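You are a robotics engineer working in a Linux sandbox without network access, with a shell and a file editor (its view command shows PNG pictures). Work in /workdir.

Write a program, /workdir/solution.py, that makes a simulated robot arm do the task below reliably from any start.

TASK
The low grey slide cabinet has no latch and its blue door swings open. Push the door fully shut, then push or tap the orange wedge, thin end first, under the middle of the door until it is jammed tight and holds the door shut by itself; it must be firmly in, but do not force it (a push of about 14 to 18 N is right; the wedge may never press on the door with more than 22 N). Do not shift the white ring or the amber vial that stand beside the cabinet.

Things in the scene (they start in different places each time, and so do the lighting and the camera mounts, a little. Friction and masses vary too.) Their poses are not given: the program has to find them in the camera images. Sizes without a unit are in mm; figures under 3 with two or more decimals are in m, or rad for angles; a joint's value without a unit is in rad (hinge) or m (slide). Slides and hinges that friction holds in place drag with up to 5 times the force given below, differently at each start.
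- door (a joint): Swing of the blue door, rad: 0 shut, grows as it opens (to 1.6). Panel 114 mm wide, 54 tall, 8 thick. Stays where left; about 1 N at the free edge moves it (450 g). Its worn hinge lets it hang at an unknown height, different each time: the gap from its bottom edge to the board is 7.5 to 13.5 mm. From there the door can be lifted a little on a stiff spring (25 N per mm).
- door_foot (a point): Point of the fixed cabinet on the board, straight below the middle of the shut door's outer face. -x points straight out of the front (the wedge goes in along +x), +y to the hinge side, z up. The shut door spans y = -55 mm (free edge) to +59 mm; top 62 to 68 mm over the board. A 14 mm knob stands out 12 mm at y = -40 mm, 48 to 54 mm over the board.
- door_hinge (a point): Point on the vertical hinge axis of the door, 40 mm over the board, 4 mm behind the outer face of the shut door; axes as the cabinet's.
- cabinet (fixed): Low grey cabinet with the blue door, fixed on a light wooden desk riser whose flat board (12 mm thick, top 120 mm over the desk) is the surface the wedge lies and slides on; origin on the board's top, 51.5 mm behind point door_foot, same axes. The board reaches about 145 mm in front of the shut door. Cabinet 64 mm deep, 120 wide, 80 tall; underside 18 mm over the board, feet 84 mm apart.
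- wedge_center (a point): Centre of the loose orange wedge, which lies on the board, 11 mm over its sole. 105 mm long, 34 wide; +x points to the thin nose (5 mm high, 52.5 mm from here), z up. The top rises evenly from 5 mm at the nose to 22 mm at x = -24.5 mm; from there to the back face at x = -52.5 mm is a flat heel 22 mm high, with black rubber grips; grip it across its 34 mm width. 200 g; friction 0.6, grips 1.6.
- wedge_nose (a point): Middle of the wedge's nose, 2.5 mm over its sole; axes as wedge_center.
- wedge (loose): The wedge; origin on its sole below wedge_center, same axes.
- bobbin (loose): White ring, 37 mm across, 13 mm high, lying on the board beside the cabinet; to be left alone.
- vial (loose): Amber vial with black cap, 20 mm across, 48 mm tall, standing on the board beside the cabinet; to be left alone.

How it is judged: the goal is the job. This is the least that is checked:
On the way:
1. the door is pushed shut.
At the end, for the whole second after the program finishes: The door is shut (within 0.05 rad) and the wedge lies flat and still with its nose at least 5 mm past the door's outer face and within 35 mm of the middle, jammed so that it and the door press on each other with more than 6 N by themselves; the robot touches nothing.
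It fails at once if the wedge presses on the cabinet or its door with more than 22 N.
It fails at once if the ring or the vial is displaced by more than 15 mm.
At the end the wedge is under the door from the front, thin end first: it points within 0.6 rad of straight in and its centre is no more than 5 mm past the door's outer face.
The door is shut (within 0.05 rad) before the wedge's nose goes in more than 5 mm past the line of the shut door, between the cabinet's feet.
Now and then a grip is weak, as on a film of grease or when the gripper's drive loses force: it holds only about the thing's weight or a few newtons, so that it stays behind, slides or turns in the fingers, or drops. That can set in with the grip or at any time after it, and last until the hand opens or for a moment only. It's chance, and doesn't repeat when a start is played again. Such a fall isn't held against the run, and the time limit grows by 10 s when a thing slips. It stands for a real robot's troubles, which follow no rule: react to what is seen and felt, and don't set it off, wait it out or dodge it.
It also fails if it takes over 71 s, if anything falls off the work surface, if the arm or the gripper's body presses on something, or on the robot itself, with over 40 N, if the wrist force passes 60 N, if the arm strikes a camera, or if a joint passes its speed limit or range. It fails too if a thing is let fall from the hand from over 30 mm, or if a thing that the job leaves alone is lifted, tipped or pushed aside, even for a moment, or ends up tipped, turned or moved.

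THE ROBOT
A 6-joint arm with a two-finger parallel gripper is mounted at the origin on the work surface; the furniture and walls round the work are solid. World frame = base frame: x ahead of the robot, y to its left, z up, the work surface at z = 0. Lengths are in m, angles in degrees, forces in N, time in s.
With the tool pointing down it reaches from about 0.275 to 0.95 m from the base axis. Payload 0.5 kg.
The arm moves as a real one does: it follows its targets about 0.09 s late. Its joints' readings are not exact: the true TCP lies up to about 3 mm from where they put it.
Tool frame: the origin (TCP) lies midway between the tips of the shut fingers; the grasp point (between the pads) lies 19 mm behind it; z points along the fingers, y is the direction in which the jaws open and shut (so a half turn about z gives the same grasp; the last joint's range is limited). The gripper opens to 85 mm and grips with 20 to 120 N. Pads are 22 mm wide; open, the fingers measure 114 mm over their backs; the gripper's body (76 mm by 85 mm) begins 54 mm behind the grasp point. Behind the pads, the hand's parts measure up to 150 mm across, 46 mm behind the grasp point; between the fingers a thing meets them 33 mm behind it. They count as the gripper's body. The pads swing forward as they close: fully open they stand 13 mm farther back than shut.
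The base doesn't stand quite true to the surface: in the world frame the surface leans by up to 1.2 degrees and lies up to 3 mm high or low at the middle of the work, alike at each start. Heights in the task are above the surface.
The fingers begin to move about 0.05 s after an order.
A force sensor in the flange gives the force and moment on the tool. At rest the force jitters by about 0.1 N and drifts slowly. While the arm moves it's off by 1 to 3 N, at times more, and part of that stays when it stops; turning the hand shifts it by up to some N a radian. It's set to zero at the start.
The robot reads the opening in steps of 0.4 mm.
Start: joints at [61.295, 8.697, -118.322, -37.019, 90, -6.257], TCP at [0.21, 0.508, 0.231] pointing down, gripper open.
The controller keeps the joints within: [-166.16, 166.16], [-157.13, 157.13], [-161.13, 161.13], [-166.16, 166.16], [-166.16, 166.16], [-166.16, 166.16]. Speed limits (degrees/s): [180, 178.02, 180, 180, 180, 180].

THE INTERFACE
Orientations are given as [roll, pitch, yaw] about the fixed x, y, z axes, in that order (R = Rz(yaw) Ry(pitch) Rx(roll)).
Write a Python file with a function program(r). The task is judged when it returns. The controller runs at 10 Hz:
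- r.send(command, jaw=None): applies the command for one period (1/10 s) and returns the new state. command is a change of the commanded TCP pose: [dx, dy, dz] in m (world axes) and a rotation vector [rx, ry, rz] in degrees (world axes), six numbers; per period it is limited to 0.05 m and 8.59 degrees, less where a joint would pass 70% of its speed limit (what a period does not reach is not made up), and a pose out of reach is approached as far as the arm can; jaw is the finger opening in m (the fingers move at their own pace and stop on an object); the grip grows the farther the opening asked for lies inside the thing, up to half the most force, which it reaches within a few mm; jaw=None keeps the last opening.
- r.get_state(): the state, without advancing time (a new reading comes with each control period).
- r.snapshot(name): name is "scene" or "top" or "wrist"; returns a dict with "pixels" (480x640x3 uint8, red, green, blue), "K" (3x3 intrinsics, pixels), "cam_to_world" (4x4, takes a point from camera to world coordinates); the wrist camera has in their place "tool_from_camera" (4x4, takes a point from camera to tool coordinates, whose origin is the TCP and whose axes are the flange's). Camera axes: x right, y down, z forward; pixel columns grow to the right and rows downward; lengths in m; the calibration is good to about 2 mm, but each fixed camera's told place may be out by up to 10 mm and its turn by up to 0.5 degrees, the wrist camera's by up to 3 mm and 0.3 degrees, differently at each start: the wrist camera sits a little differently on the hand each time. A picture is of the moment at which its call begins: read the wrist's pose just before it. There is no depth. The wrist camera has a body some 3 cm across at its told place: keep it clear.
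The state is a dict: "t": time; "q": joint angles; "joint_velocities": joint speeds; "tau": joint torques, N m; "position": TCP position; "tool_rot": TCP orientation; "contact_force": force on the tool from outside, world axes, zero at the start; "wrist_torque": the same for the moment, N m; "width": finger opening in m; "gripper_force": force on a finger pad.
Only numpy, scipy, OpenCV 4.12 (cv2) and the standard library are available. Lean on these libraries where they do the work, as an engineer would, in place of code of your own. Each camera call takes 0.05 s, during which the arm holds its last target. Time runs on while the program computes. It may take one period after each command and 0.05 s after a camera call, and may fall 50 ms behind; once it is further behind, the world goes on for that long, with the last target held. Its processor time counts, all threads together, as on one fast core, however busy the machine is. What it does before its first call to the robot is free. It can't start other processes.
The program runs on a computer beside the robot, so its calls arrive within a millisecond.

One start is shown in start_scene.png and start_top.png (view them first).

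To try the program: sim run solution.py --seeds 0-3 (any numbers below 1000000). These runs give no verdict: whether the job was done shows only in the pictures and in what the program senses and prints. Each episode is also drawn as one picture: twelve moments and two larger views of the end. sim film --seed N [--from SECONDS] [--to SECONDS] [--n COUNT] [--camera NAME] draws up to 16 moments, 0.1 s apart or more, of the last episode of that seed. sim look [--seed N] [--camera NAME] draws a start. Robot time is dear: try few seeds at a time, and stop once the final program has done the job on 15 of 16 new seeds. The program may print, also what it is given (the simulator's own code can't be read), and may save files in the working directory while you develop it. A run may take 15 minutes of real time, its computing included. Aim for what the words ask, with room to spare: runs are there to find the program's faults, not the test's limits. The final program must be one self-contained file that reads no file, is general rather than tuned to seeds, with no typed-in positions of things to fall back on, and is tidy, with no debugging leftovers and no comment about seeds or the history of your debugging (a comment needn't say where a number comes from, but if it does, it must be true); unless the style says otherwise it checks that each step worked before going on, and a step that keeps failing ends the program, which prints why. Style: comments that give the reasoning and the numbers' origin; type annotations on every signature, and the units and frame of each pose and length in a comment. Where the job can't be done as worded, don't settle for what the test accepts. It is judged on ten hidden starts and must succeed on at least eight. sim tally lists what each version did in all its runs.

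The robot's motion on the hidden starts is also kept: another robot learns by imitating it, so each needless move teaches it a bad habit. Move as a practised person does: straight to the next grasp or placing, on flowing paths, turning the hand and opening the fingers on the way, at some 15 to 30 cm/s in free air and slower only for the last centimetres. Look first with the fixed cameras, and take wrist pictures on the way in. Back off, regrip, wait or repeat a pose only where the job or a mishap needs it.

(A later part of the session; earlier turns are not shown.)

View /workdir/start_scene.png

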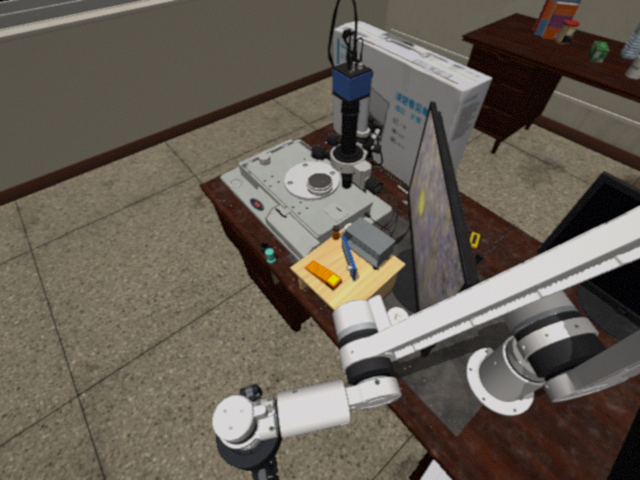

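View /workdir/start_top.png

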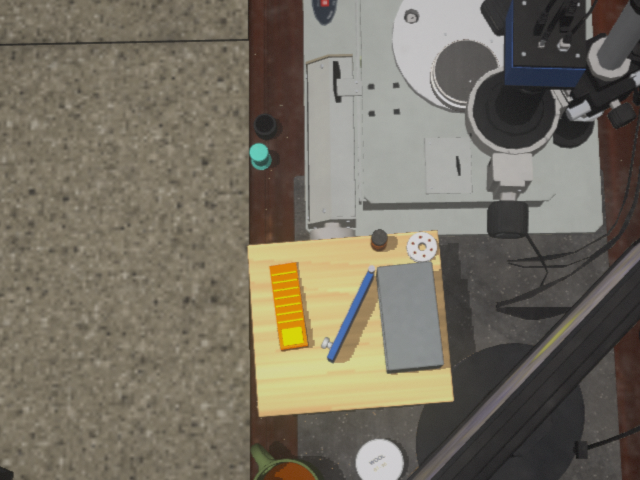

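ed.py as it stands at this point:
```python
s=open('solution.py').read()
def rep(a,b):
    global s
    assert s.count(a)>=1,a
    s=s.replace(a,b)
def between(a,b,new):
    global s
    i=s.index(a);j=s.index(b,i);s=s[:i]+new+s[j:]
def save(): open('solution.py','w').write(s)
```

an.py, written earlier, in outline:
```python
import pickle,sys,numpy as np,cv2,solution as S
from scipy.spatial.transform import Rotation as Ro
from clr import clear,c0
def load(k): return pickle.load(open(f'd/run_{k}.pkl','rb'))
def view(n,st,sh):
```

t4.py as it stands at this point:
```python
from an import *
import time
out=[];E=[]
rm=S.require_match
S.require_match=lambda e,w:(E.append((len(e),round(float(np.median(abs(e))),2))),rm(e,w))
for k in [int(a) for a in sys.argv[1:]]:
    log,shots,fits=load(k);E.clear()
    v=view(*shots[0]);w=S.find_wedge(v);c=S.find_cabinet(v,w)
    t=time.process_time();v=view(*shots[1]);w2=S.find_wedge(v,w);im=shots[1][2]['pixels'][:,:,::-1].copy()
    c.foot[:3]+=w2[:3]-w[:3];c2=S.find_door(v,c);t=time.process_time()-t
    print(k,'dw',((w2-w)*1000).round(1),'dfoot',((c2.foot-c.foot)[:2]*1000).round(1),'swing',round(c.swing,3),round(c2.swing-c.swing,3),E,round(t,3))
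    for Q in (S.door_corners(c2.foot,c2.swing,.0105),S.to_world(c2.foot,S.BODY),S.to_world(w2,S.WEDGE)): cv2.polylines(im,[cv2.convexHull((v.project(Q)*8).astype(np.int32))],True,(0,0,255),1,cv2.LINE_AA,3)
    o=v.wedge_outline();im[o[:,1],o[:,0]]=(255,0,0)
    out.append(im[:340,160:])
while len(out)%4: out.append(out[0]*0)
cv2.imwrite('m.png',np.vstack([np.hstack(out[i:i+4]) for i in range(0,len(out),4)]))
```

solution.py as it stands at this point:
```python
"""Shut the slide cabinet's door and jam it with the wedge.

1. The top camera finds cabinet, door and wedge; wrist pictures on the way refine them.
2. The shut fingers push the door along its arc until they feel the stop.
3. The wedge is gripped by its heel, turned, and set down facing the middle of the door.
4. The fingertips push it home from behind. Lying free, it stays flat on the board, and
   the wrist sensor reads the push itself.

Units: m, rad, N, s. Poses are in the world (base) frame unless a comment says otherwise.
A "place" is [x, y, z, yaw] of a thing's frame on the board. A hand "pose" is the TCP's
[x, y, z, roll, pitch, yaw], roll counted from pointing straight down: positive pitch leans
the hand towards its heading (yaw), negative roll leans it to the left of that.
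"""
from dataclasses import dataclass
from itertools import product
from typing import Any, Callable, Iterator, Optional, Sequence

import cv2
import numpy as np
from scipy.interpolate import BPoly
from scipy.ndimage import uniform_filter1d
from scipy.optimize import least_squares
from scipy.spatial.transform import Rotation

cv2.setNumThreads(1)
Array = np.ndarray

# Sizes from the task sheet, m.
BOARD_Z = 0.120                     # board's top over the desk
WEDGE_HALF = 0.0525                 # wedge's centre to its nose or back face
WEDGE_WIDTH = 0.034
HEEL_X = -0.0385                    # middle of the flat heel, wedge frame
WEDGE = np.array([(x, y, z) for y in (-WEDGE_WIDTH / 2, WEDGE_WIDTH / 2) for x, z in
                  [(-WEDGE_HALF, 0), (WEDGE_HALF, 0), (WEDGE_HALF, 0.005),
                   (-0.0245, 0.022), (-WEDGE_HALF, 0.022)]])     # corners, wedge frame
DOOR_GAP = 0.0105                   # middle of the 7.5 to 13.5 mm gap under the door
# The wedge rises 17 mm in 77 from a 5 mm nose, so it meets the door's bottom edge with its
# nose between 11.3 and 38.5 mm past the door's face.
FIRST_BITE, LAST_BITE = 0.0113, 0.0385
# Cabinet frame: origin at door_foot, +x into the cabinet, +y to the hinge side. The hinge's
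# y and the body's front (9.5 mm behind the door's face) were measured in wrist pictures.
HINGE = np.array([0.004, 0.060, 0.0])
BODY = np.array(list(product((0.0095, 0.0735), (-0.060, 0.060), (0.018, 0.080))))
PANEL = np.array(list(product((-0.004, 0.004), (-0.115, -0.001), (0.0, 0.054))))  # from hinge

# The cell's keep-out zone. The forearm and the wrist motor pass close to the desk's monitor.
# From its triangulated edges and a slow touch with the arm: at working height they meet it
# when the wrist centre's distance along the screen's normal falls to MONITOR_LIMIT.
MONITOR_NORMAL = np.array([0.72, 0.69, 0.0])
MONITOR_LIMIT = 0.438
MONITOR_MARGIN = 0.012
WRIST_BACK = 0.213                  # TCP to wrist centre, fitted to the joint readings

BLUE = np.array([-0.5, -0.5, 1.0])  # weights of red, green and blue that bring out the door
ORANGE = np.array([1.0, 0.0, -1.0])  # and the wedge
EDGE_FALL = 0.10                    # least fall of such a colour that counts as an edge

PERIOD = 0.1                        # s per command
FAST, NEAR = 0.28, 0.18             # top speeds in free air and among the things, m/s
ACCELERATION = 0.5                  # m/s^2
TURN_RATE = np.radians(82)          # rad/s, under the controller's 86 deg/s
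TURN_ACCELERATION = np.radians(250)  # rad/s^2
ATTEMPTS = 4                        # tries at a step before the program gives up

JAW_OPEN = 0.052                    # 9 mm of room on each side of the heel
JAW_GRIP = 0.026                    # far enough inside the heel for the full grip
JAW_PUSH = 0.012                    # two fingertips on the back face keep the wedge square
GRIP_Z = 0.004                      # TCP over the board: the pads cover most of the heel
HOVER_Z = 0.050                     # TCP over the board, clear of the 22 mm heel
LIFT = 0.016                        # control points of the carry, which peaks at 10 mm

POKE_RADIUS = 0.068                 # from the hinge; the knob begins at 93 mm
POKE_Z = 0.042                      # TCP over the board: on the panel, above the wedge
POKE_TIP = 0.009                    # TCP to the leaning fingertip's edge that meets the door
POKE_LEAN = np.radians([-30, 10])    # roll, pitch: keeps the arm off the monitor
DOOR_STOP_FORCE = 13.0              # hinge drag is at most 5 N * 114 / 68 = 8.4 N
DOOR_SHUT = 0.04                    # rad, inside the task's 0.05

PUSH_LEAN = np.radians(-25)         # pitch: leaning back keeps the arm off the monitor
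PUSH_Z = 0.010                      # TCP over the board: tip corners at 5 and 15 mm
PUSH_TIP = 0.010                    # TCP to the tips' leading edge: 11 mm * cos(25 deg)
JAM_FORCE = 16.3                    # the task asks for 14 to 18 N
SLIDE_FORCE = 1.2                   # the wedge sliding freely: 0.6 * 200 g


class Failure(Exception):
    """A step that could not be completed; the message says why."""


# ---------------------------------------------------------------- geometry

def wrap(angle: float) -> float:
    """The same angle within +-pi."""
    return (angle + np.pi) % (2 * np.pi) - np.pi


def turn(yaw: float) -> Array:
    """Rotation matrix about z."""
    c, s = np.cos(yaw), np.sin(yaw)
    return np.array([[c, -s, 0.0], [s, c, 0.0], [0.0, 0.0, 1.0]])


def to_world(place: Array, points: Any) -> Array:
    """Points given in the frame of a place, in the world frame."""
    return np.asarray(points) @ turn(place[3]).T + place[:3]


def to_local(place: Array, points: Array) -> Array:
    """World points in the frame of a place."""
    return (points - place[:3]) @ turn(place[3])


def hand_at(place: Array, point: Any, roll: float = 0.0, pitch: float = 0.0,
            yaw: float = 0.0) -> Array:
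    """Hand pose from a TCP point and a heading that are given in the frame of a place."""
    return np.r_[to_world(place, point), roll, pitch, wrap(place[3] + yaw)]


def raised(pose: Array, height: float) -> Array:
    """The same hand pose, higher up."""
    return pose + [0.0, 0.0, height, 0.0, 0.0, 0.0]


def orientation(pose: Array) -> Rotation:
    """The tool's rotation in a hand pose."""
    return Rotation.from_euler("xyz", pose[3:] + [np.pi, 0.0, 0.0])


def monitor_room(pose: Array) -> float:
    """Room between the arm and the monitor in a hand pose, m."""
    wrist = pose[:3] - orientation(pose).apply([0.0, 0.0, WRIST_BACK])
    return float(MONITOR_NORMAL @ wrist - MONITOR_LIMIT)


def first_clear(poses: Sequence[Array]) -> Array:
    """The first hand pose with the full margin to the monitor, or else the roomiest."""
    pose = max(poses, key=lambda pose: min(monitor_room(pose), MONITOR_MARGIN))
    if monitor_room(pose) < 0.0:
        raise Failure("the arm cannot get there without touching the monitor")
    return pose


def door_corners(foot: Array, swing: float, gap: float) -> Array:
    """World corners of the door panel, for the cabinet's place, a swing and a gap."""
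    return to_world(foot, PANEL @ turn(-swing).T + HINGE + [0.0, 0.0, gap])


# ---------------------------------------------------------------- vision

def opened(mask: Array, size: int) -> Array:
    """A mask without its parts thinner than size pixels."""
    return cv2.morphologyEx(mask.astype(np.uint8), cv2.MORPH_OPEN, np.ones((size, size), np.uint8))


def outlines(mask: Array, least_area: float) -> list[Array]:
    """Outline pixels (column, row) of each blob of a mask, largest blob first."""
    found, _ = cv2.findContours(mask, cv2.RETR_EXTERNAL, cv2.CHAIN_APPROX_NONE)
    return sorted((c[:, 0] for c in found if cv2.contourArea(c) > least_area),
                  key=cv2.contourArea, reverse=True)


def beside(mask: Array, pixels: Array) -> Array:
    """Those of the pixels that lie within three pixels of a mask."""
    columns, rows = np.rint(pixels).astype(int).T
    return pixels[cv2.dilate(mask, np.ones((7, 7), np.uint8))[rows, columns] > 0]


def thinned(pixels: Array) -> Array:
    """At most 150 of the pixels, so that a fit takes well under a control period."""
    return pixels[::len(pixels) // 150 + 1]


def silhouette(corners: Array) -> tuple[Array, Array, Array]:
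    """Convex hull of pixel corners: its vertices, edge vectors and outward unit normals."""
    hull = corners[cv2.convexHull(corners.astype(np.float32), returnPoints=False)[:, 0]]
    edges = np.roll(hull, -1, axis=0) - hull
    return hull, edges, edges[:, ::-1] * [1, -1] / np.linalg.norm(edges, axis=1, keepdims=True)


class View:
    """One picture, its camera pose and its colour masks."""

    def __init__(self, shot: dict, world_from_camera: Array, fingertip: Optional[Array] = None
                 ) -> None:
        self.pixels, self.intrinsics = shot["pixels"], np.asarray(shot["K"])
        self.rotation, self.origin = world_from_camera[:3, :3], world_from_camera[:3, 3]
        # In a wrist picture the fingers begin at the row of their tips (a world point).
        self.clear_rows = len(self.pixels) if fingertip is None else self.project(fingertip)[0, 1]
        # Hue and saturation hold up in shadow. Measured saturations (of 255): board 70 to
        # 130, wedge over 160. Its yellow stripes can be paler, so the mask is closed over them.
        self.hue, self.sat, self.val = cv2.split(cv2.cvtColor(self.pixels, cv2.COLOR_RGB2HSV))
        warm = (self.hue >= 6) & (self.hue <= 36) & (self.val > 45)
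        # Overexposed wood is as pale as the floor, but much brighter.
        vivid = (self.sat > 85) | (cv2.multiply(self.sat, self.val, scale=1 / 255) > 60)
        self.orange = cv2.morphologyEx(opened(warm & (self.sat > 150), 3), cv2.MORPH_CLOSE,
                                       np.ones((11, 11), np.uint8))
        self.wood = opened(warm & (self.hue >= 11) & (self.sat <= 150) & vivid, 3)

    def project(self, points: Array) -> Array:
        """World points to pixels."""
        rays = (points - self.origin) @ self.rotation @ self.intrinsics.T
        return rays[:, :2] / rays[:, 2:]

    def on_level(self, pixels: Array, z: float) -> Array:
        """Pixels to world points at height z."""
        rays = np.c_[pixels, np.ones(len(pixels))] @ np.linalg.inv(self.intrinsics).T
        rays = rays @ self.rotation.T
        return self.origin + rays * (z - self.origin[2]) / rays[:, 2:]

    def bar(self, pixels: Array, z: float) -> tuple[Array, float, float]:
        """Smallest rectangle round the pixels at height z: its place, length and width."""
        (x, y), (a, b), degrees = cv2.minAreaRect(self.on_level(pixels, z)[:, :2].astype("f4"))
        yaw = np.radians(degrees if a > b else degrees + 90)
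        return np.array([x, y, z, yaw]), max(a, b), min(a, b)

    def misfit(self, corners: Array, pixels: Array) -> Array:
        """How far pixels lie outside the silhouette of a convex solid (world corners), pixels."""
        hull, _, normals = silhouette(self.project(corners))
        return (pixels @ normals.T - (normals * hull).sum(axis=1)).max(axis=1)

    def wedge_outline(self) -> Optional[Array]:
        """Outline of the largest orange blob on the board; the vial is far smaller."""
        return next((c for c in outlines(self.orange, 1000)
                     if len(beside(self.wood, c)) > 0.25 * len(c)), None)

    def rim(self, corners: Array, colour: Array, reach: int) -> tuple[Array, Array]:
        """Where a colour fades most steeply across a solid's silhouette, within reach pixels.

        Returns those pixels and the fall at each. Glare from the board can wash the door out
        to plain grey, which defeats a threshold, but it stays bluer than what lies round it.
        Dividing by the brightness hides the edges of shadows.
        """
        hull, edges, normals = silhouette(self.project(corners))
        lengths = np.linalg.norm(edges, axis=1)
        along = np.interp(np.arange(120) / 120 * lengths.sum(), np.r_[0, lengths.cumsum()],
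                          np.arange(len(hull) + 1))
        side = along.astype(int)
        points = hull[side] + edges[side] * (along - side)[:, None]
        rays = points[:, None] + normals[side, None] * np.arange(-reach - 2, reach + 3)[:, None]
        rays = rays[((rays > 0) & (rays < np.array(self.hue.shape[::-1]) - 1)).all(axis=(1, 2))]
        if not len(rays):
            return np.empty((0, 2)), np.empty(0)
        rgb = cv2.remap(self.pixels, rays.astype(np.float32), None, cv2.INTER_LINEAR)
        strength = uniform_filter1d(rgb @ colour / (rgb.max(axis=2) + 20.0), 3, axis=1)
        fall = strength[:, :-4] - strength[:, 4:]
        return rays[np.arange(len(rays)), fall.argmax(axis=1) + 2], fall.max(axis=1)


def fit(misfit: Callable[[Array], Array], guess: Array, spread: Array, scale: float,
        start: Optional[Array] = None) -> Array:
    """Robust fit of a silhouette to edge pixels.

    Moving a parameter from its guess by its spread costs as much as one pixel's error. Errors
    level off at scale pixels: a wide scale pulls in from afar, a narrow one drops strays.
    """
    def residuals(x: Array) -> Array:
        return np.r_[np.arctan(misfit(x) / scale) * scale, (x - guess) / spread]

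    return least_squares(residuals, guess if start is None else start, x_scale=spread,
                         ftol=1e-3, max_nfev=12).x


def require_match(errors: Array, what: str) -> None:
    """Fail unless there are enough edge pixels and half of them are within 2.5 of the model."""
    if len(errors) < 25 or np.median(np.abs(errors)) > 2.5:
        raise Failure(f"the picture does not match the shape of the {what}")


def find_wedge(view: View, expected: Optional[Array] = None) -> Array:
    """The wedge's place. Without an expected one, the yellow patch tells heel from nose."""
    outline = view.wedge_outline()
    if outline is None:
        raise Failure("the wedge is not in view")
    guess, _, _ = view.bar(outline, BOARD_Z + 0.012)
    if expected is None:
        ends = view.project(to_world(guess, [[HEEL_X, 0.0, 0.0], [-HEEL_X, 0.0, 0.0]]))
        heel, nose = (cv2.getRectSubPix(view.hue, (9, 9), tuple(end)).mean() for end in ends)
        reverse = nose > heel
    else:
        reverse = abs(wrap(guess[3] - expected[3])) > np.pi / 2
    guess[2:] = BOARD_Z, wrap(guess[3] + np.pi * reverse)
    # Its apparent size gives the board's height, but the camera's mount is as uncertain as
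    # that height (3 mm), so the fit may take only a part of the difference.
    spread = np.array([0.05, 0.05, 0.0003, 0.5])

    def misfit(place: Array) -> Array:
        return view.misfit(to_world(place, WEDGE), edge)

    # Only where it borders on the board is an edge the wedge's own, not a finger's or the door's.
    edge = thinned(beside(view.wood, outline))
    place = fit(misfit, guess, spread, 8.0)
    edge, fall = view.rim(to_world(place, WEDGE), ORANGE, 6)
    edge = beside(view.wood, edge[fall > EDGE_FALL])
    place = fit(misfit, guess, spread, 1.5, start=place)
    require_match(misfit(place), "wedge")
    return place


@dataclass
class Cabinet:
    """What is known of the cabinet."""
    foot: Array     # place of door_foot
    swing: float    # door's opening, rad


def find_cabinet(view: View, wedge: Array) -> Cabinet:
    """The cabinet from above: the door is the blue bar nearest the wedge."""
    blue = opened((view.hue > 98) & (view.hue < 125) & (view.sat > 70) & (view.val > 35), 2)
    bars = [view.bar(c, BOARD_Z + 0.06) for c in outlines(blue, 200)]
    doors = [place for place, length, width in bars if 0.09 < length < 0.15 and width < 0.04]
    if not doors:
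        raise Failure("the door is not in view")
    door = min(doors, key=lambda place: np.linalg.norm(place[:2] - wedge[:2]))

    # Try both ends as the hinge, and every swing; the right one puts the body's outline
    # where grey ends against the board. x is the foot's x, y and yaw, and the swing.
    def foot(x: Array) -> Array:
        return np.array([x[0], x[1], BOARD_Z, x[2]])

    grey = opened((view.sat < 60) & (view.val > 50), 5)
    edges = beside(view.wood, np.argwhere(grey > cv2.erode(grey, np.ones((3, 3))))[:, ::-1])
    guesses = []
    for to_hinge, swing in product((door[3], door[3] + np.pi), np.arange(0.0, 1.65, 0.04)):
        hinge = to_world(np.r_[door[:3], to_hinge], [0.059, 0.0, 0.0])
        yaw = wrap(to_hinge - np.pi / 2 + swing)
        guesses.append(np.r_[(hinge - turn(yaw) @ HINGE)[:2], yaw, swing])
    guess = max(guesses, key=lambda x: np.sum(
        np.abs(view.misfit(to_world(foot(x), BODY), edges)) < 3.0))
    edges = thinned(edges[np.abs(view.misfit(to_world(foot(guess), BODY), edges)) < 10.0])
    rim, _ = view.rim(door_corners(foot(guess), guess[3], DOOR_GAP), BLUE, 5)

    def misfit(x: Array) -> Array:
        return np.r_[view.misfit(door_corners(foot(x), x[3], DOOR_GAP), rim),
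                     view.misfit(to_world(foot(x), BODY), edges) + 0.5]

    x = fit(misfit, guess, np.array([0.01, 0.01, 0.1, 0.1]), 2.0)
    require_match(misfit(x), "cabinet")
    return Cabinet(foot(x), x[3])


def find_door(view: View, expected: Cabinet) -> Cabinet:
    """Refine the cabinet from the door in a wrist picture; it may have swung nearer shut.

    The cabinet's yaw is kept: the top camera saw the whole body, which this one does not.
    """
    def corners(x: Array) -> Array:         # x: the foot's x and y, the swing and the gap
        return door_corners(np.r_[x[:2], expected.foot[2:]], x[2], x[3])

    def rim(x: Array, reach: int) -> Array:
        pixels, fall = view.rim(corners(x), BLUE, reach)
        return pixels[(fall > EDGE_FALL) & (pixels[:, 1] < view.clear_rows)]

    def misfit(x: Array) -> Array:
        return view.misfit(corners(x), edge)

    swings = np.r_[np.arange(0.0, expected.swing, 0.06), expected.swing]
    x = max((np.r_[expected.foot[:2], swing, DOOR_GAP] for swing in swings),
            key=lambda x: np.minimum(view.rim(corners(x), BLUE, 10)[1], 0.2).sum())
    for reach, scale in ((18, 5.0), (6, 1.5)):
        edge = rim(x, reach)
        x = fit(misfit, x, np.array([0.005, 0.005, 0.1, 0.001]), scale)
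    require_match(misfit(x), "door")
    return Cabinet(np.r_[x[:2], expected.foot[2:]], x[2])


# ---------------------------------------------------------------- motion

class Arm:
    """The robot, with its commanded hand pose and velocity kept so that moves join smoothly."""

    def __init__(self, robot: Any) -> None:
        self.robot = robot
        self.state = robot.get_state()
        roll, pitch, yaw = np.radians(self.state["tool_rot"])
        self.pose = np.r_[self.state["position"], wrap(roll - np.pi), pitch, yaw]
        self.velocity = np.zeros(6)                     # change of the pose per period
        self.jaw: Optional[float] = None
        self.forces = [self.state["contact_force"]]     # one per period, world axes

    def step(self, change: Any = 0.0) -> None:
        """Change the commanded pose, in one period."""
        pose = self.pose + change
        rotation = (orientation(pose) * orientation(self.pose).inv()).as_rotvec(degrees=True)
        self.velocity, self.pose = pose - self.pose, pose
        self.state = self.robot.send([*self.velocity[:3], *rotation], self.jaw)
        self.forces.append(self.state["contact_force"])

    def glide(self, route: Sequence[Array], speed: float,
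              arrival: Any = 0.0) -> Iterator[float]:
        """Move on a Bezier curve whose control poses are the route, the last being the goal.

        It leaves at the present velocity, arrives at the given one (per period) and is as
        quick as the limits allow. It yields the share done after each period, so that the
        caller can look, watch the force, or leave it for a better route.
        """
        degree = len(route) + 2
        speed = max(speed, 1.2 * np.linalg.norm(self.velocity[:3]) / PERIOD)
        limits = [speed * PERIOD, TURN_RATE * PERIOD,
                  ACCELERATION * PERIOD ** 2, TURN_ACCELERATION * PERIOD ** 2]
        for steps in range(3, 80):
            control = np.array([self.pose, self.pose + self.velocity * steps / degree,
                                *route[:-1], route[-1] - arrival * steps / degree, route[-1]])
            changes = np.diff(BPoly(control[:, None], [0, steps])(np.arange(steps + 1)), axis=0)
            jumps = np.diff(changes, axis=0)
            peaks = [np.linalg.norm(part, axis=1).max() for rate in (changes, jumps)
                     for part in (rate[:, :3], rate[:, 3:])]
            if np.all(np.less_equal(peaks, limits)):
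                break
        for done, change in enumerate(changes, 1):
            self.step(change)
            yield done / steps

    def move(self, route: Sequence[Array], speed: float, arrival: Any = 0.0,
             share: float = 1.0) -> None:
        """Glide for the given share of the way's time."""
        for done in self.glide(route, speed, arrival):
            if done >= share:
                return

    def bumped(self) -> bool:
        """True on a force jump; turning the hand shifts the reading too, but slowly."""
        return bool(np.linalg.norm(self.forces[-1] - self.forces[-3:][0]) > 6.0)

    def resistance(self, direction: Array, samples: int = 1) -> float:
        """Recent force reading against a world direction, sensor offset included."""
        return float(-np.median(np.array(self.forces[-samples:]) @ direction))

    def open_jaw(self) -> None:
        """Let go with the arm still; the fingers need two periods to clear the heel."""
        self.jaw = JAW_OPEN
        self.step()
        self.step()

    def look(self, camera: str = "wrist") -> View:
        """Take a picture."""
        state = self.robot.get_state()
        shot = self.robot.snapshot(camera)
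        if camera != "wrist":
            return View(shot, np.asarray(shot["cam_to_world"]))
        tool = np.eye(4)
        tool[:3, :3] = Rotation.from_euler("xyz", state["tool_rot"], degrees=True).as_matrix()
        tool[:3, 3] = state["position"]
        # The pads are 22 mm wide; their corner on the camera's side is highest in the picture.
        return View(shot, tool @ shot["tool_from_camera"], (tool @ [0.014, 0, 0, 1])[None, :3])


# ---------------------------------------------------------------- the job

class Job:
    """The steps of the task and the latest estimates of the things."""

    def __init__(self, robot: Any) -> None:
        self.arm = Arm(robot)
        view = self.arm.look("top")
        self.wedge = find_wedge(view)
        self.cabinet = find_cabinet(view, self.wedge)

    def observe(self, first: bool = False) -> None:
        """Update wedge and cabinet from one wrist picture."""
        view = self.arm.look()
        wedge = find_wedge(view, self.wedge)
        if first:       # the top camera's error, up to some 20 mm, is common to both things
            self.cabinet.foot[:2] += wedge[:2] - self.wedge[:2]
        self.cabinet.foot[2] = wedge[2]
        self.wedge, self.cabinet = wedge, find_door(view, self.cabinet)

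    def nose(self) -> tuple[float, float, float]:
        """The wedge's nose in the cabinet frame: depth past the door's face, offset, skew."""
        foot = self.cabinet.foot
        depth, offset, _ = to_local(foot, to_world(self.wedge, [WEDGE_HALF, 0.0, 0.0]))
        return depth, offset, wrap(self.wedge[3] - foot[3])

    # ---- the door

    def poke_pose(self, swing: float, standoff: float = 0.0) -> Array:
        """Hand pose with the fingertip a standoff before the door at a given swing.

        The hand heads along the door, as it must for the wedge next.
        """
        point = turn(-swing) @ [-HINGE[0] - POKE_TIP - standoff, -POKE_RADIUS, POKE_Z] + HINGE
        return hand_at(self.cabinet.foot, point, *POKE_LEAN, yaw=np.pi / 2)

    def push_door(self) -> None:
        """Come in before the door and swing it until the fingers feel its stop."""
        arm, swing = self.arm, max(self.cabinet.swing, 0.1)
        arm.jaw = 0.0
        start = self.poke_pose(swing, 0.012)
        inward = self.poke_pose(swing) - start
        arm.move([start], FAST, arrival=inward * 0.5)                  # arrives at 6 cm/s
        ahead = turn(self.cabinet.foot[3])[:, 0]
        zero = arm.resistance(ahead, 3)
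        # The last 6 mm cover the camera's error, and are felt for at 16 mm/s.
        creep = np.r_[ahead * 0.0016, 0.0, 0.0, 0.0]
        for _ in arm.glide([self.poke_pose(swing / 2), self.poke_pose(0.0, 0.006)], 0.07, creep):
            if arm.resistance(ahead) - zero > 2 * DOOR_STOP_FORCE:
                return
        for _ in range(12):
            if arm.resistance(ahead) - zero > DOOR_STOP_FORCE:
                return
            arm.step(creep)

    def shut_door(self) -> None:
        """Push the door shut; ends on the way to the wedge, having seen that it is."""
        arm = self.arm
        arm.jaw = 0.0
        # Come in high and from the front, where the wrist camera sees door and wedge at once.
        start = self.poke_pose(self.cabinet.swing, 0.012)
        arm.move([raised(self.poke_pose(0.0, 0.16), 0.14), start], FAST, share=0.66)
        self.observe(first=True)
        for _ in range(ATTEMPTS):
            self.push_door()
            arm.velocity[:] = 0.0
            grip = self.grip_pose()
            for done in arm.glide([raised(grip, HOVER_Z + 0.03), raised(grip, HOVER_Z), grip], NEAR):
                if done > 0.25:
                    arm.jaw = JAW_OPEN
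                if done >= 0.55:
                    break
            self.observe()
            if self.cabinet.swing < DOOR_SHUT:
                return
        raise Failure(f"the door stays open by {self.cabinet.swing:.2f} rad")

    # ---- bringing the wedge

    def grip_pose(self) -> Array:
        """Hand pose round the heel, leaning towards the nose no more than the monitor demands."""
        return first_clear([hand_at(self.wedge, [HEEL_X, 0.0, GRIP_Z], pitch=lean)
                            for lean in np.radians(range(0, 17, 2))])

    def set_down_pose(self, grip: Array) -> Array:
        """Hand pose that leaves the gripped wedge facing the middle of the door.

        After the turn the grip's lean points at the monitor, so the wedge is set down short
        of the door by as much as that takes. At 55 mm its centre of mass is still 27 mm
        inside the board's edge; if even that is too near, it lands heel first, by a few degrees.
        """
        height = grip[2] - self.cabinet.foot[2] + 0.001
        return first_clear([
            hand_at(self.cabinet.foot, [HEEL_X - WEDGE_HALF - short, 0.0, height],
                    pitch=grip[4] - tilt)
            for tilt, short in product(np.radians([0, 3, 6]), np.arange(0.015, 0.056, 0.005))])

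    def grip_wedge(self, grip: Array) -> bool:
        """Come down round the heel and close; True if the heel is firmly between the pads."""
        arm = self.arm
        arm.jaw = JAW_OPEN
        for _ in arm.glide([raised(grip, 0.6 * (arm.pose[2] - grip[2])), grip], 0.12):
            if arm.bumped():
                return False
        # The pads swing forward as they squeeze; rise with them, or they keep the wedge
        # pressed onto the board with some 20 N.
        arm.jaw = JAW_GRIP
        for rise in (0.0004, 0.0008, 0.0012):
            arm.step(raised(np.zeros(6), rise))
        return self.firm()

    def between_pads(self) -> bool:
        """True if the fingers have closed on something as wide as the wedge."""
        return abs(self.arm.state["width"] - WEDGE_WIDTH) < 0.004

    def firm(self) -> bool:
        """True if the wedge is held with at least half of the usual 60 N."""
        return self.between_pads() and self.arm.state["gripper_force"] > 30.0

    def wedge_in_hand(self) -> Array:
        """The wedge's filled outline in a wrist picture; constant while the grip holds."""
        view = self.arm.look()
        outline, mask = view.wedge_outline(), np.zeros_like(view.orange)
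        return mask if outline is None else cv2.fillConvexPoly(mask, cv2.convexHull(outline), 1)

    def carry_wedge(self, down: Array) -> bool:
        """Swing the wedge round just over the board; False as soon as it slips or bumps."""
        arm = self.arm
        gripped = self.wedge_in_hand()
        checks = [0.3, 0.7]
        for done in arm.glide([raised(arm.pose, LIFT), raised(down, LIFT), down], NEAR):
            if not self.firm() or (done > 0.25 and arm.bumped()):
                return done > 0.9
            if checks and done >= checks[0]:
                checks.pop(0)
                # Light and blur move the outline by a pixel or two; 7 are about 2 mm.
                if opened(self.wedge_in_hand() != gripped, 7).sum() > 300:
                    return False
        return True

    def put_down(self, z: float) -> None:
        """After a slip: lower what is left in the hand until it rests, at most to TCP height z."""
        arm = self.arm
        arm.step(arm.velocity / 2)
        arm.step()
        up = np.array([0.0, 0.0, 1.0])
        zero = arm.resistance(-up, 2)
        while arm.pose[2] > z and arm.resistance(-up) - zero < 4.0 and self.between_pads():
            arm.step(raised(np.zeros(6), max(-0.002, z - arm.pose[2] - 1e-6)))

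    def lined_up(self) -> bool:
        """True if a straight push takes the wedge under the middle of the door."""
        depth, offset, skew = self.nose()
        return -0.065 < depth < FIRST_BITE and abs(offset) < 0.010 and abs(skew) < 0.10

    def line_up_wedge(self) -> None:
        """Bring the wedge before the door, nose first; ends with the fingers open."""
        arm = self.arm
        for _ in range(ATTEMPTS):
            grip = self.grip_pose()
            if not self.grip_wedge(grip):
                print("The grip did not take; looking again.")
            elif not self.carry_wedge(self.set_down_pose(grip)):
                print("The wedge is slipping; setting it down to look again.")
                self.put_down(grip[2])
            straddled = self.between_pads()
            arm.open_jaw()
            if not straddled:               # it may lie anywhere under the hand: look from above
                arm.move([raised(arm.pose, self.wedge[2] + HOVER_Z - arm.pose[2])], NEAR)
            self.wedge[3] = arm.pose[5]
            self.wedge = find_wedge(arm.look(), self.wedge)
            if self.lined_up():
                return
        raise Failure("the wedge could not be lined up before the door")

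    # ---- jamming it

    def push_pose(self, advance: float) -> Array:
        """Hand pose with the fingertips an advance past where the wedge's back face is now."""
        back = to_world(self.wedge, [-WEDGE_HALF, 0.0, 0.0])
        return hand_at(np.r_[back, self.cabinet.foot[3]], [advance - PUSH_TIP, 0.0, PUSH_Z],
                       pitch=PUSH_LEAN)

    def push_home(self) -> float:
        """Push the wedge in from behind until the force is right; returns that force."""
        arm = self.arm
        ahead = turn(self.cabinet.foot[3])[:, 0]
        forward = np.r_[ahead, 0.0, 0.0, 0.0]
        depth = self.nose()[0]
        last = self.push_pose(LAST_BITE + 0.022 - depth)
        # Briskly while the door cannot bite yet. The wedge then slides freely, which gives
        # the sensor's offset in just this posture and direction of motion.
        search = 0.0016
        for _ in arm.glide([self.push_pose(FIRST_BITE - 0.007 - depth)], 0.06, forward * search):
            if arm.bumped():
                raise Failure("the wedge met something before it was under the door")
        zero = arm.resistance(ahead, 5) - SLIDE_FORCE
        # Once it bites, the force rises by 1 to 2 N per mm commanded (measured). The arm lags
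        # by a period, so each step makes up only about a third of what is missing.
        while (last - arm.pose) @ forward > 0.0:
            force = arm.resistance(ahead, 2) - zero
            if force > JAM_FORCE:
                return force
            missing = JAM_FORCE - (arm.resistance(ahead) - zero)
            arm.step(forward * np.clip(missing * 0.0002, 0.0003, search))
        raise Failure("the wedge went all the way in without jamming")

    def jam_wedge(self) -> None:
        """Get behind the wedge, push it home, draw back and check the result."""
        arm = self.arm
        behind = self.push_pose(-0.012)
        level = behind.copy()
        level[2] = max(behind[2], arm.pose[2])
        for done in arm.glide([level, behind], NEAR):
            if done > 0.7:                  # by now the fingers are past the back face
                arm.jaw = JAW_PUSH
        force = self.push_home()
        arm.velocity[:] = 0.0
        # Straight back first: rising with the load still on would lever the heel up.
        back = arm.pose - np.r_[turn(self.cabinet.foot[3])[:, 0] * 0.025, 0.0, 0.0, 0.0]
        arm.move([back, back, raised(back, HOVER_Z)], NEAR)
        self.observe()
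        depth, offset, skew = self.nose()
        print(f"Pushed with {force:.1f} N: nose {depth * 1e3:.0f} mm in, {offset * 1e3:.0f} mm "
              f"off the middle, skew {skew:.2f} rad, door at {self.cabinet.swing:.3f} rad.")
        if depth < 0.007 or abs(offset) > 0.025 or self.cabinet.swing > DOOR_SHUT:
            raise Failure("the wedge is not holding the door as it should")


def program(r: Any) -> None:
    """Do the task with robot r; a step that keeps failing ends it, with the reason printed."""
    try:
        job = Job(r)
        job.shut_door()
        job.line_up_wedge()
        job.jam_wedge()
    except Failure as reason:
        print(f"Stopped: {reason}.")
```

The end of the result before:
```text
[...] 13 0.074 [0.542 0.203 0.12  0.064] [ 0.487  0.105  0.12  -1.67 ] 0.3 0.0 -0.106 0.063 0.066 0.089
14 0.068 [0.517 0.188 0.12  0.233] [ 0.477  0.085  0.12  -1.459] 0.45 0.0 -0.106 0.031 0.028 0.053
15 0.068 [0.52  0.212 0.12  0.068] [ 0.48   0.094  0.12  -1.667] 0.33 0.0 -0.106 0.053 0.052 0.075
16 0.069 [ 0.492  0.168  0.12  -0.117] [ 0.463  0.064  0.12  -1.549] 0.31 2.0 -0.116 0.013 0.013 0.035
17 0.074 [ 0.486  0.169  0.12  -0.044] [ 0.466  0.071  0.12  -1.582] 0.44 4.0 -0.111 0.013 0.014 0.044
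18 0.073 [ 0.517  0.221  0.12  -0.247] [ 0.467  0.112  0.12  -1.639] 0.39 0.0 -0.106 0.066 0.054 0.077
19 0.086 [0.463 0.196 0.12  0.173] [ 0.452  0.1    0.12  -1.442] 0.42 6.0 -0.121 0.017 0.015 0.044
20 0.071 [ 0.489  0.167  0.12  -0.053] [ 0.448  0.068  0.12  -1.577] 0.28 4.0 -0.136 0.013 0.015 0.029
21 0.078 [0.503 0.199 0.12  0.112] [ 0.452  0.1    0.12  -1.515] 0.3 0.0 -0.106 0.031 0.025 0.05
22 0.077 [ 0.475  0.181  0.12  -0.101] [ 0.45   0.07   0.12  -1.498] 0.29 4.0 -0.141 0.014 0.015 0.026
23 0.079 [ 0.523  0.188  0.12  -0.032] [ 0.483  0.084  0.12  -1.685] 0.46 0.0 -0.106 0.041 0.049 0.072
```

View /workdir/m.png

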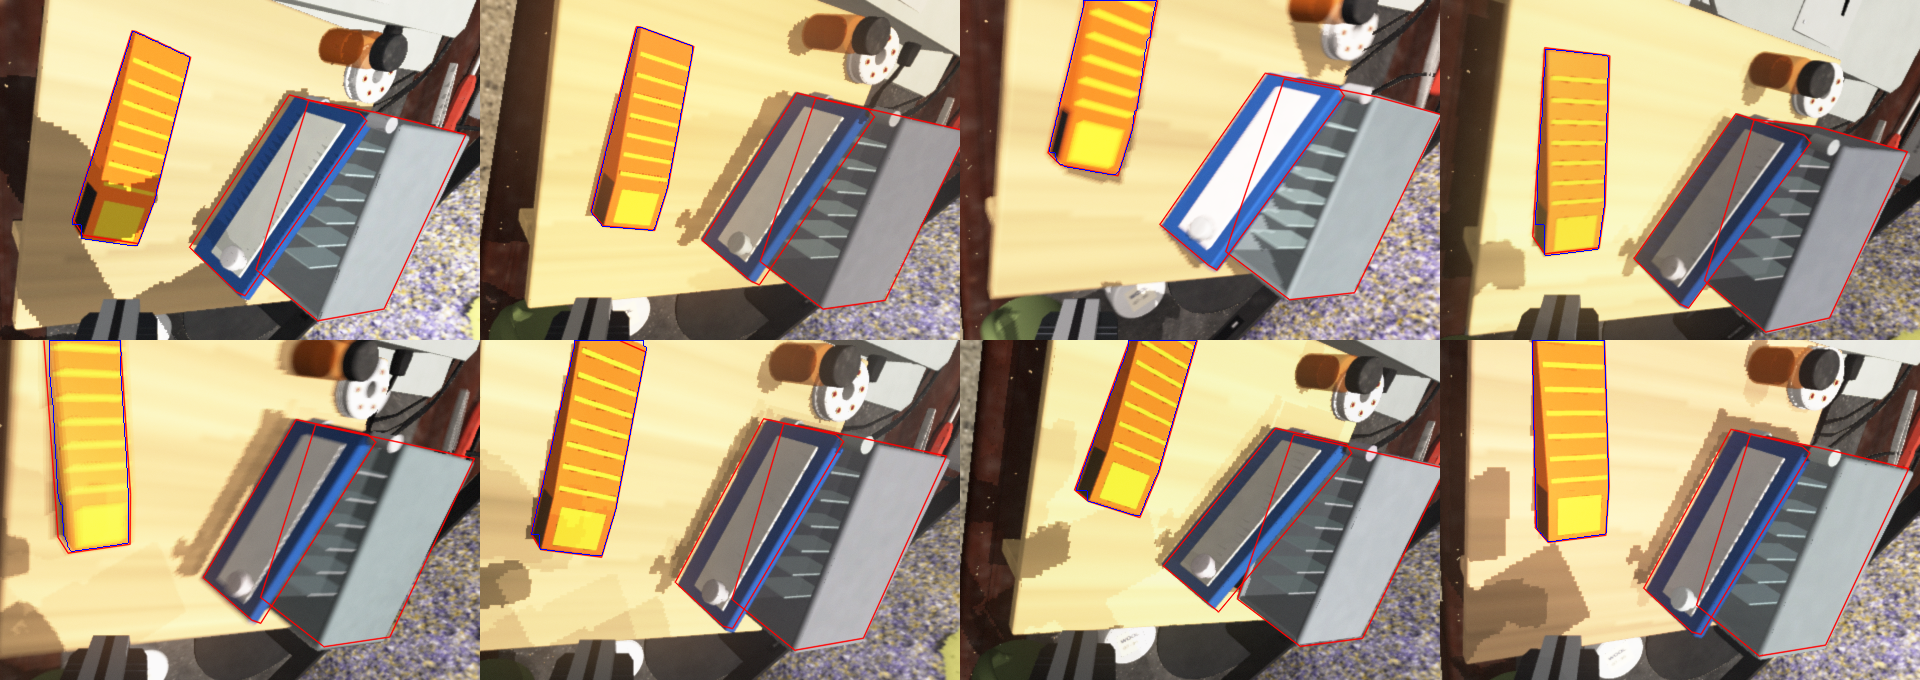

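```bash
cd /workdir; python3 - <<'E'
from ed import *
rep('''        return rays[np.arange(len(rays)), fall.argmax(axis=1) + 2], fall.max(axis=1)
''','''        # The centroid of the peak places the edge to a fraction of a pixel.
        near_peak = np.abs(np.arange(fall.shape[1]) - fall.argmax(axis=1)[:, None]) <= 3
        peak = fall.max(axis=1)
        weights = near_peak * np.maximum(fall - peak[:, None] / 2, 1e-9)
        weights /= weights.sum(axis=1, keepdims=True)
        return (rays[:, 2:-2] * weights[..., None]).sum(axis=1), peak

    def edge(self, corners: Array, colour: Array, reach: int) -> Array:
        """The pixels of the rim that are clearly edges."""
        pixels, fall = self.rim(corners, colour, reach)
        return pixels[fall > EDGE_FALL]

    def support(self, corners: Array, colour: Array, reach: int) -> float:
        """How much of a solid's silhouette has an edge near it, for ranking guesses."""
        return float(np.clip(self.rim(corners, colour, reach)[1], 0.0, 2 * EDGE_FALL).sum())
''')
rep('''    edge, fall = view.rim(to_world(place, WEDGE), ORANGE, 6)
    edge = beside(view.wood, edge[fall > EDGE_FALL])
''','''    edge = beside(view.wood, view.edge(to_world(place, WEDGE), ORANGE, 6))
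''')
between("    # Try both ends as the hinge","def find_door",'''    def foot(x: Array) -> Array:            # x: the foot's x, y and yaw, and the swing
        return np.array([x[0], x[1], BOARD_Z, x[2]])

    def solids(x: Array) -> tuple[Array, Array]:
        return to_world(foot(x), BODY), door_corners(foot(x), x[3], DOOR_GAP)

    def misfit(x: Array) -> Array:
        return np.concatenate([view.misfit(*pair) for pair in zip(solids(x), edges)])

    # Try both ends as the hinge, and every swing: the right guess puts the outline of the
    # body, whose grey is bluer than the board, on edges.
    guesses = []
    for to_hinge, swing in product((door[3], door[3] + np.pi), np.arange(0.0, 1.65, 0.05)):
        hinge = to_world(np.r_[door[:3], to_hinge], [0.059, 0.0, 0.0])
        yaw = wrap(to_hinge - np.pi / 2 + swing)
        guesses.append(np.r_[(hinge - turn(yaw) @ HINGE)[:2], yaw, swing])
    x = max(guesses, key=lambda x: view.support(solids(x)[0], BLUE, 3))
    for reach, scale in ((10, 5.0), (5, 2.0), (4, 1.0)):
        edges = [view.edge(corners, BLUE, reach) for corners in solids(x)]
        x = fit(misfit, x, np.array([0.01, 0.01, 0.1, 0.1]), scale)
    require_match(misfit(x), "cabinet")
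    return Cabinet(foot(x), x[3])


''')
between("    def rim(x: Array","    def misfit(x: Array) -> Array:\n        return view.misfit(corners","")
rep("np.minimum(view.rim(corners(x), BLUE, 10)[1], 0.2).sum())","view.support(corners(x), BLUE, 10))")
rep("        edge = rim(x, reach)\n","        edge = view.edge(corners(x), BLUE, reach)\n        edge = edge[edge[:, 1] < view.clear_rows]\n")
rep("self.hue, self.sat, self.val","self.hue, self.sat, self.val")
save()
E
cat > t6.py <<'E'
from an import *
import glob,time
fs=sorted(glob.glob('d/start_*'),key=lambda f:int(f.split('_')[1]));D=[];out=[]
for i,f in enumerate(fs):
    sh=pickle.load(open(f,'rb'))['top'];t=time.process_time();v=view('top',None,sh);w=S.find_wedge(v);c=S.find_cabinet(v,w);t=time.process_time()-t
    B=lambda x:S.to_world(np.r_[x[:2],.12,x[2]],[[a,b,0] for a in (-.145,x[3]) for b in (-x[4],x[5])])
    x=np.r_[c.foot[[0,1,3]],.088,.1,.11]
    for reach,sc in ((14,5),(6,2),(4,1)):
        e=v.edge(B(x),np.array([.5,.5,-1]),reach);x=S.fit(lambda x:v.misfit(B(x),e),x,np.array([.01,.01,.1,.01,.01,.01]),sc)
    D.append(c.foot[3]-x[2]);print(i,c.foot.round(3),round(c.swing,3),round(D[-1],4),x[3:].round(3),round(t,3))
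    im=cv2.resize(sh['pixels'][:,:,::-1],None,fx=2,fy=2)
    for Q in (S.door_corners(c.foot,c.swing,.0105),S.to_world(c.foot,S.BODY),S.to_world(w,S.WEDGE)): cv2.polylines(im,[cv2.convexHull(((v.project(Q)*2+.5)*8).astype(np.int32))],True,(0,0,255),1,cv2.LINE_AA,3)
    u,vv=(v.project(c.foot[None,:3])[0]*2).astype(int);out.append(im[vv-160:vv+140,u-160:u+160])
print(np.mean(D),np.std(D))
cv2.imwrite('m2.png',np.vstack([np.hstack(out[i:i+6]) for i in range(0,24,6)]))
E
OMP_NUM_THREADS=1 python3 t6.py; OMP_NUM_THREADS=1 python3 t4.py 2 3 4 5 $(seq 6 19)
```

View /workdir/m2.png

```text
0 [ 0.486  0.075  0.12  -1.646] 0.417 0.0279 [0.092 0.103 0.109] 0.14
1 [ 0.45   0.109  0.12  -1.492] 0.363 -0.0102 [0.091 0.099 0.111] 0.143
2 [ 0.469  0.077  0.12  -1.706] 0.453 -0.0502 [0.097 0.103 0.109] 0.135
3 [ 0.437  0.061  0.12  -1.6  ] 0.439 -0.0466 [0.092 0.099 0.112] 0.09
4 [ 0.45   0.094  0.12  -1.545] 0.521 0.0184 [0.09  0.099 0.111] 0.086
5 [ 0.469  0.058  0.12  -1.619] 0.316 -0.0323 [0.07  0.1   0.112] 0.084
6 [ 0.478  0.072  0.12  -1.614] 0.312 -0.0224 [0.101 0.105 0.107] 0.084
7 [ 0.477  0.066  0.12  -1.694] 0.408 -0.0669 [0.071 0.103 0.108] 0.1
8 [ 0.46   0.094  0.12  -1.528] 0.42 -0.0105 [0.092 0.104 0.108] 0.14
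9 [ 0.492  0.08   0.12  -1.472] 0.455 0.0475 [0.103 0.102 0.11 ] 0.096
10 [ 0.433  0.085  0.12  -1.709] 0.404 -0.0438 [0.091 0.099 0.112] 0.088
11 [ 0.487  0.068  0.12  -1.595] 0.47 0.048 [0.072 0.1   0.111] 0.083
12 [ 0.454  0.102  0.12  -1.693] 0.514 -0.0516 [0.091 0.101 0.111] 0.081
13 [ 0.488  0.105  0.12  -1.681] 0.292 -0.0594 [0.092 0.099 0.113] 0.09
14 [ 0.477  0.086  0.12  -1.472] 0.437 0.0208 [0.092 0.102 0.11 ] 0.081
15 [ 0.48   0.094  0.12  -1.676] 0.315 -0.019 [0.075 0.102 0.11 ] 0.084
16 [ 0.463  0.064  0.12  -1.555] 0.309 0.0456 [0.099 0.101 0.111] 0.077
17 [ 0.465  0.072  0.12  -1.574] 0.436 0.0269 [0.085 0.098 0.112] 0.081
18 [ 0.468  0.112  0.12  -1.651] 0.374 0.0042 [0.09  0.099 0.111] 0.093
19 [ 0.457  0.104  0.12  -1.543] 0.308 -0.0457 [0.089 0.1   0.11 ] 0.086
20 [ 0.448  0.068  0.12  -1.577] 0.282 -0.0304 [0.093 0.103 0.109] 0.169
21 [ 0.453  0.1    0.12  -1.519] 0.298 0.0211 [0.093 0.098 0.115] 0.152
22 [ 0.45   0.07   0.12  -1.504] 0.282 0.0448 [0.108 0.1   0.112] 0.165
23 [ 0.484  0.084  0.12  -1.691] 0.447 -0.0352 [0.091 0.103 0.109] 0.154
-0.009133988342754501 0.03708905495914609
2 dw [-10.7  -5.6   0.6  -2.3] dfoot [-0.1  0.7] swing 0.417 -0.001 [(120, 0.34), (236, 0.36), (114, 0.17), (106, 0.23)] 0.076
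3 dw [  2.8 -15.3   0.8  -7.7] dfoot [-1.3 -2.8] swing 0.363 0.023 [(119, 0.47), (239, 0.58), (120, 0.3), (118, 0.38)] 0.067
4 dw [ -4.2   3.3   0.3 -14.8] dfoot [-0.7 -0.7] swing 0.439 0.012 [(120, 0.24), (231, 0.54), (98, 0.16), (111, 0.38)] 0.064
5 dw [-14.1  -9.1   0.3 -14.7] dfoot [-1.5 -0.9] swing 0.453 0.02 [(120, 0.26), (234, 0.31), (112, 0.26), (104, 0.42)] 0.069
6 dw [ -5.   -2.2   0.7 -15.9] dfoot [ 0.2 -0.9] swing 0.312 0.015 [(120, 0.65), (235, 0.37), (94, 0.53), (113, 0.35)] 0.073
7 dw [ 5.3 -7.6 -0.2 -3.3] dfoot [-1.2 -2.4] swing 0.521 0.016 [(120, 0.63), (238, 0.59), (81, 0.28), (120, 0.4)] 0.075
8 dw [ 0.4 -4.4  0.3 -3.4] dfoot [-2.3 -2.7] swing 0.316 0.01 [(120, 0.4), (216, 0.46), (113, 0.31), (117, 0.41)] 0.07
9 dw [ -6.   -3.5   0.6 -12.5] dfoot [-2.2 -1. ] swing 0.408 0.011 [(120, 0.45), (204, 0.49), (110, 0.27), (115, 0.38)] 0.042
10 dw [ -3.5  -0.9   0.4 -12.5] dfoot [-1.6 -2.7] swing 0.42 0.028 [(120, 0.34), (234, 0.56), (119, 0.42), (115, 0.42)] 0.037
11 dw [-4.9 -6.8  0.3 -7.6] dfoot [-1.  -2.1] swing 0.47 0.018 [(119, 0.5), (202, 0.61), (114, 0.39), (115, 0.41)] 0.038
12 dw [  6.6  -8.6   0.1 -17.7] dfoot [-1.5 -0.7] swing 0.404 0.024 [(120, 0.49), (239, 0.42), (84, 0.36), (120, 0.74)] 0.049
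13 dw [-12.8 -10.4   0.5 -11.8] dfoot [-1.7 -2.5] swing 0.455 0.017 [(112, 0.46), (236, 0.51), (115, 0.21), (102, 0.23)] 0.041
14 dw [ -3.9 -11.2   0.6  -8.5] dfoot [-0.3  0.1] swing 0.514 0.013 [(119, 0.5), (230, 0.52), (109, 0.28), (118, 0.51)] 0.053
15 dw [-14.  -12.4   0.7 -14.8] dfoot [ 1.5 -0.2] swing 0.292 0.007 [(119, 0.5), (239, 0.31), (88, 0.64), (108, 0.38)] 0.039
16 dw [ -2.5 -17.2   0.7 -22.3] dfoot [-1.3 -1. ] swing 0.437 0.021 [(120, 0.27), (234, 0.49), (99, 0.63), (112, 0.45)] 0.039
17 dw [-3.  -8.8 -0.4 -7. ] dfoot [-1.6 -4.8] swing 0.315 0.029 [(119, 0.58), (227, 0.59), (95, 0.68), (117, 0.35)] 0.045
18 dw [ -0.4   3.6   0.7 -10.5] dfoot [ 0.5 -2.1] swing 0.309 0.011 [(120, 0.46), (195, 0.3), (99, 0.44), (111, 0.33)] 0.04
19 dw [  9.1 -10.4   0.5 -13. ] dfoot [-1.1 -1.9] swing 0.436 0.027 [(119, 0.62), (213, 0.68), (115, 0.19), (120, 0.44)] 0.04
```

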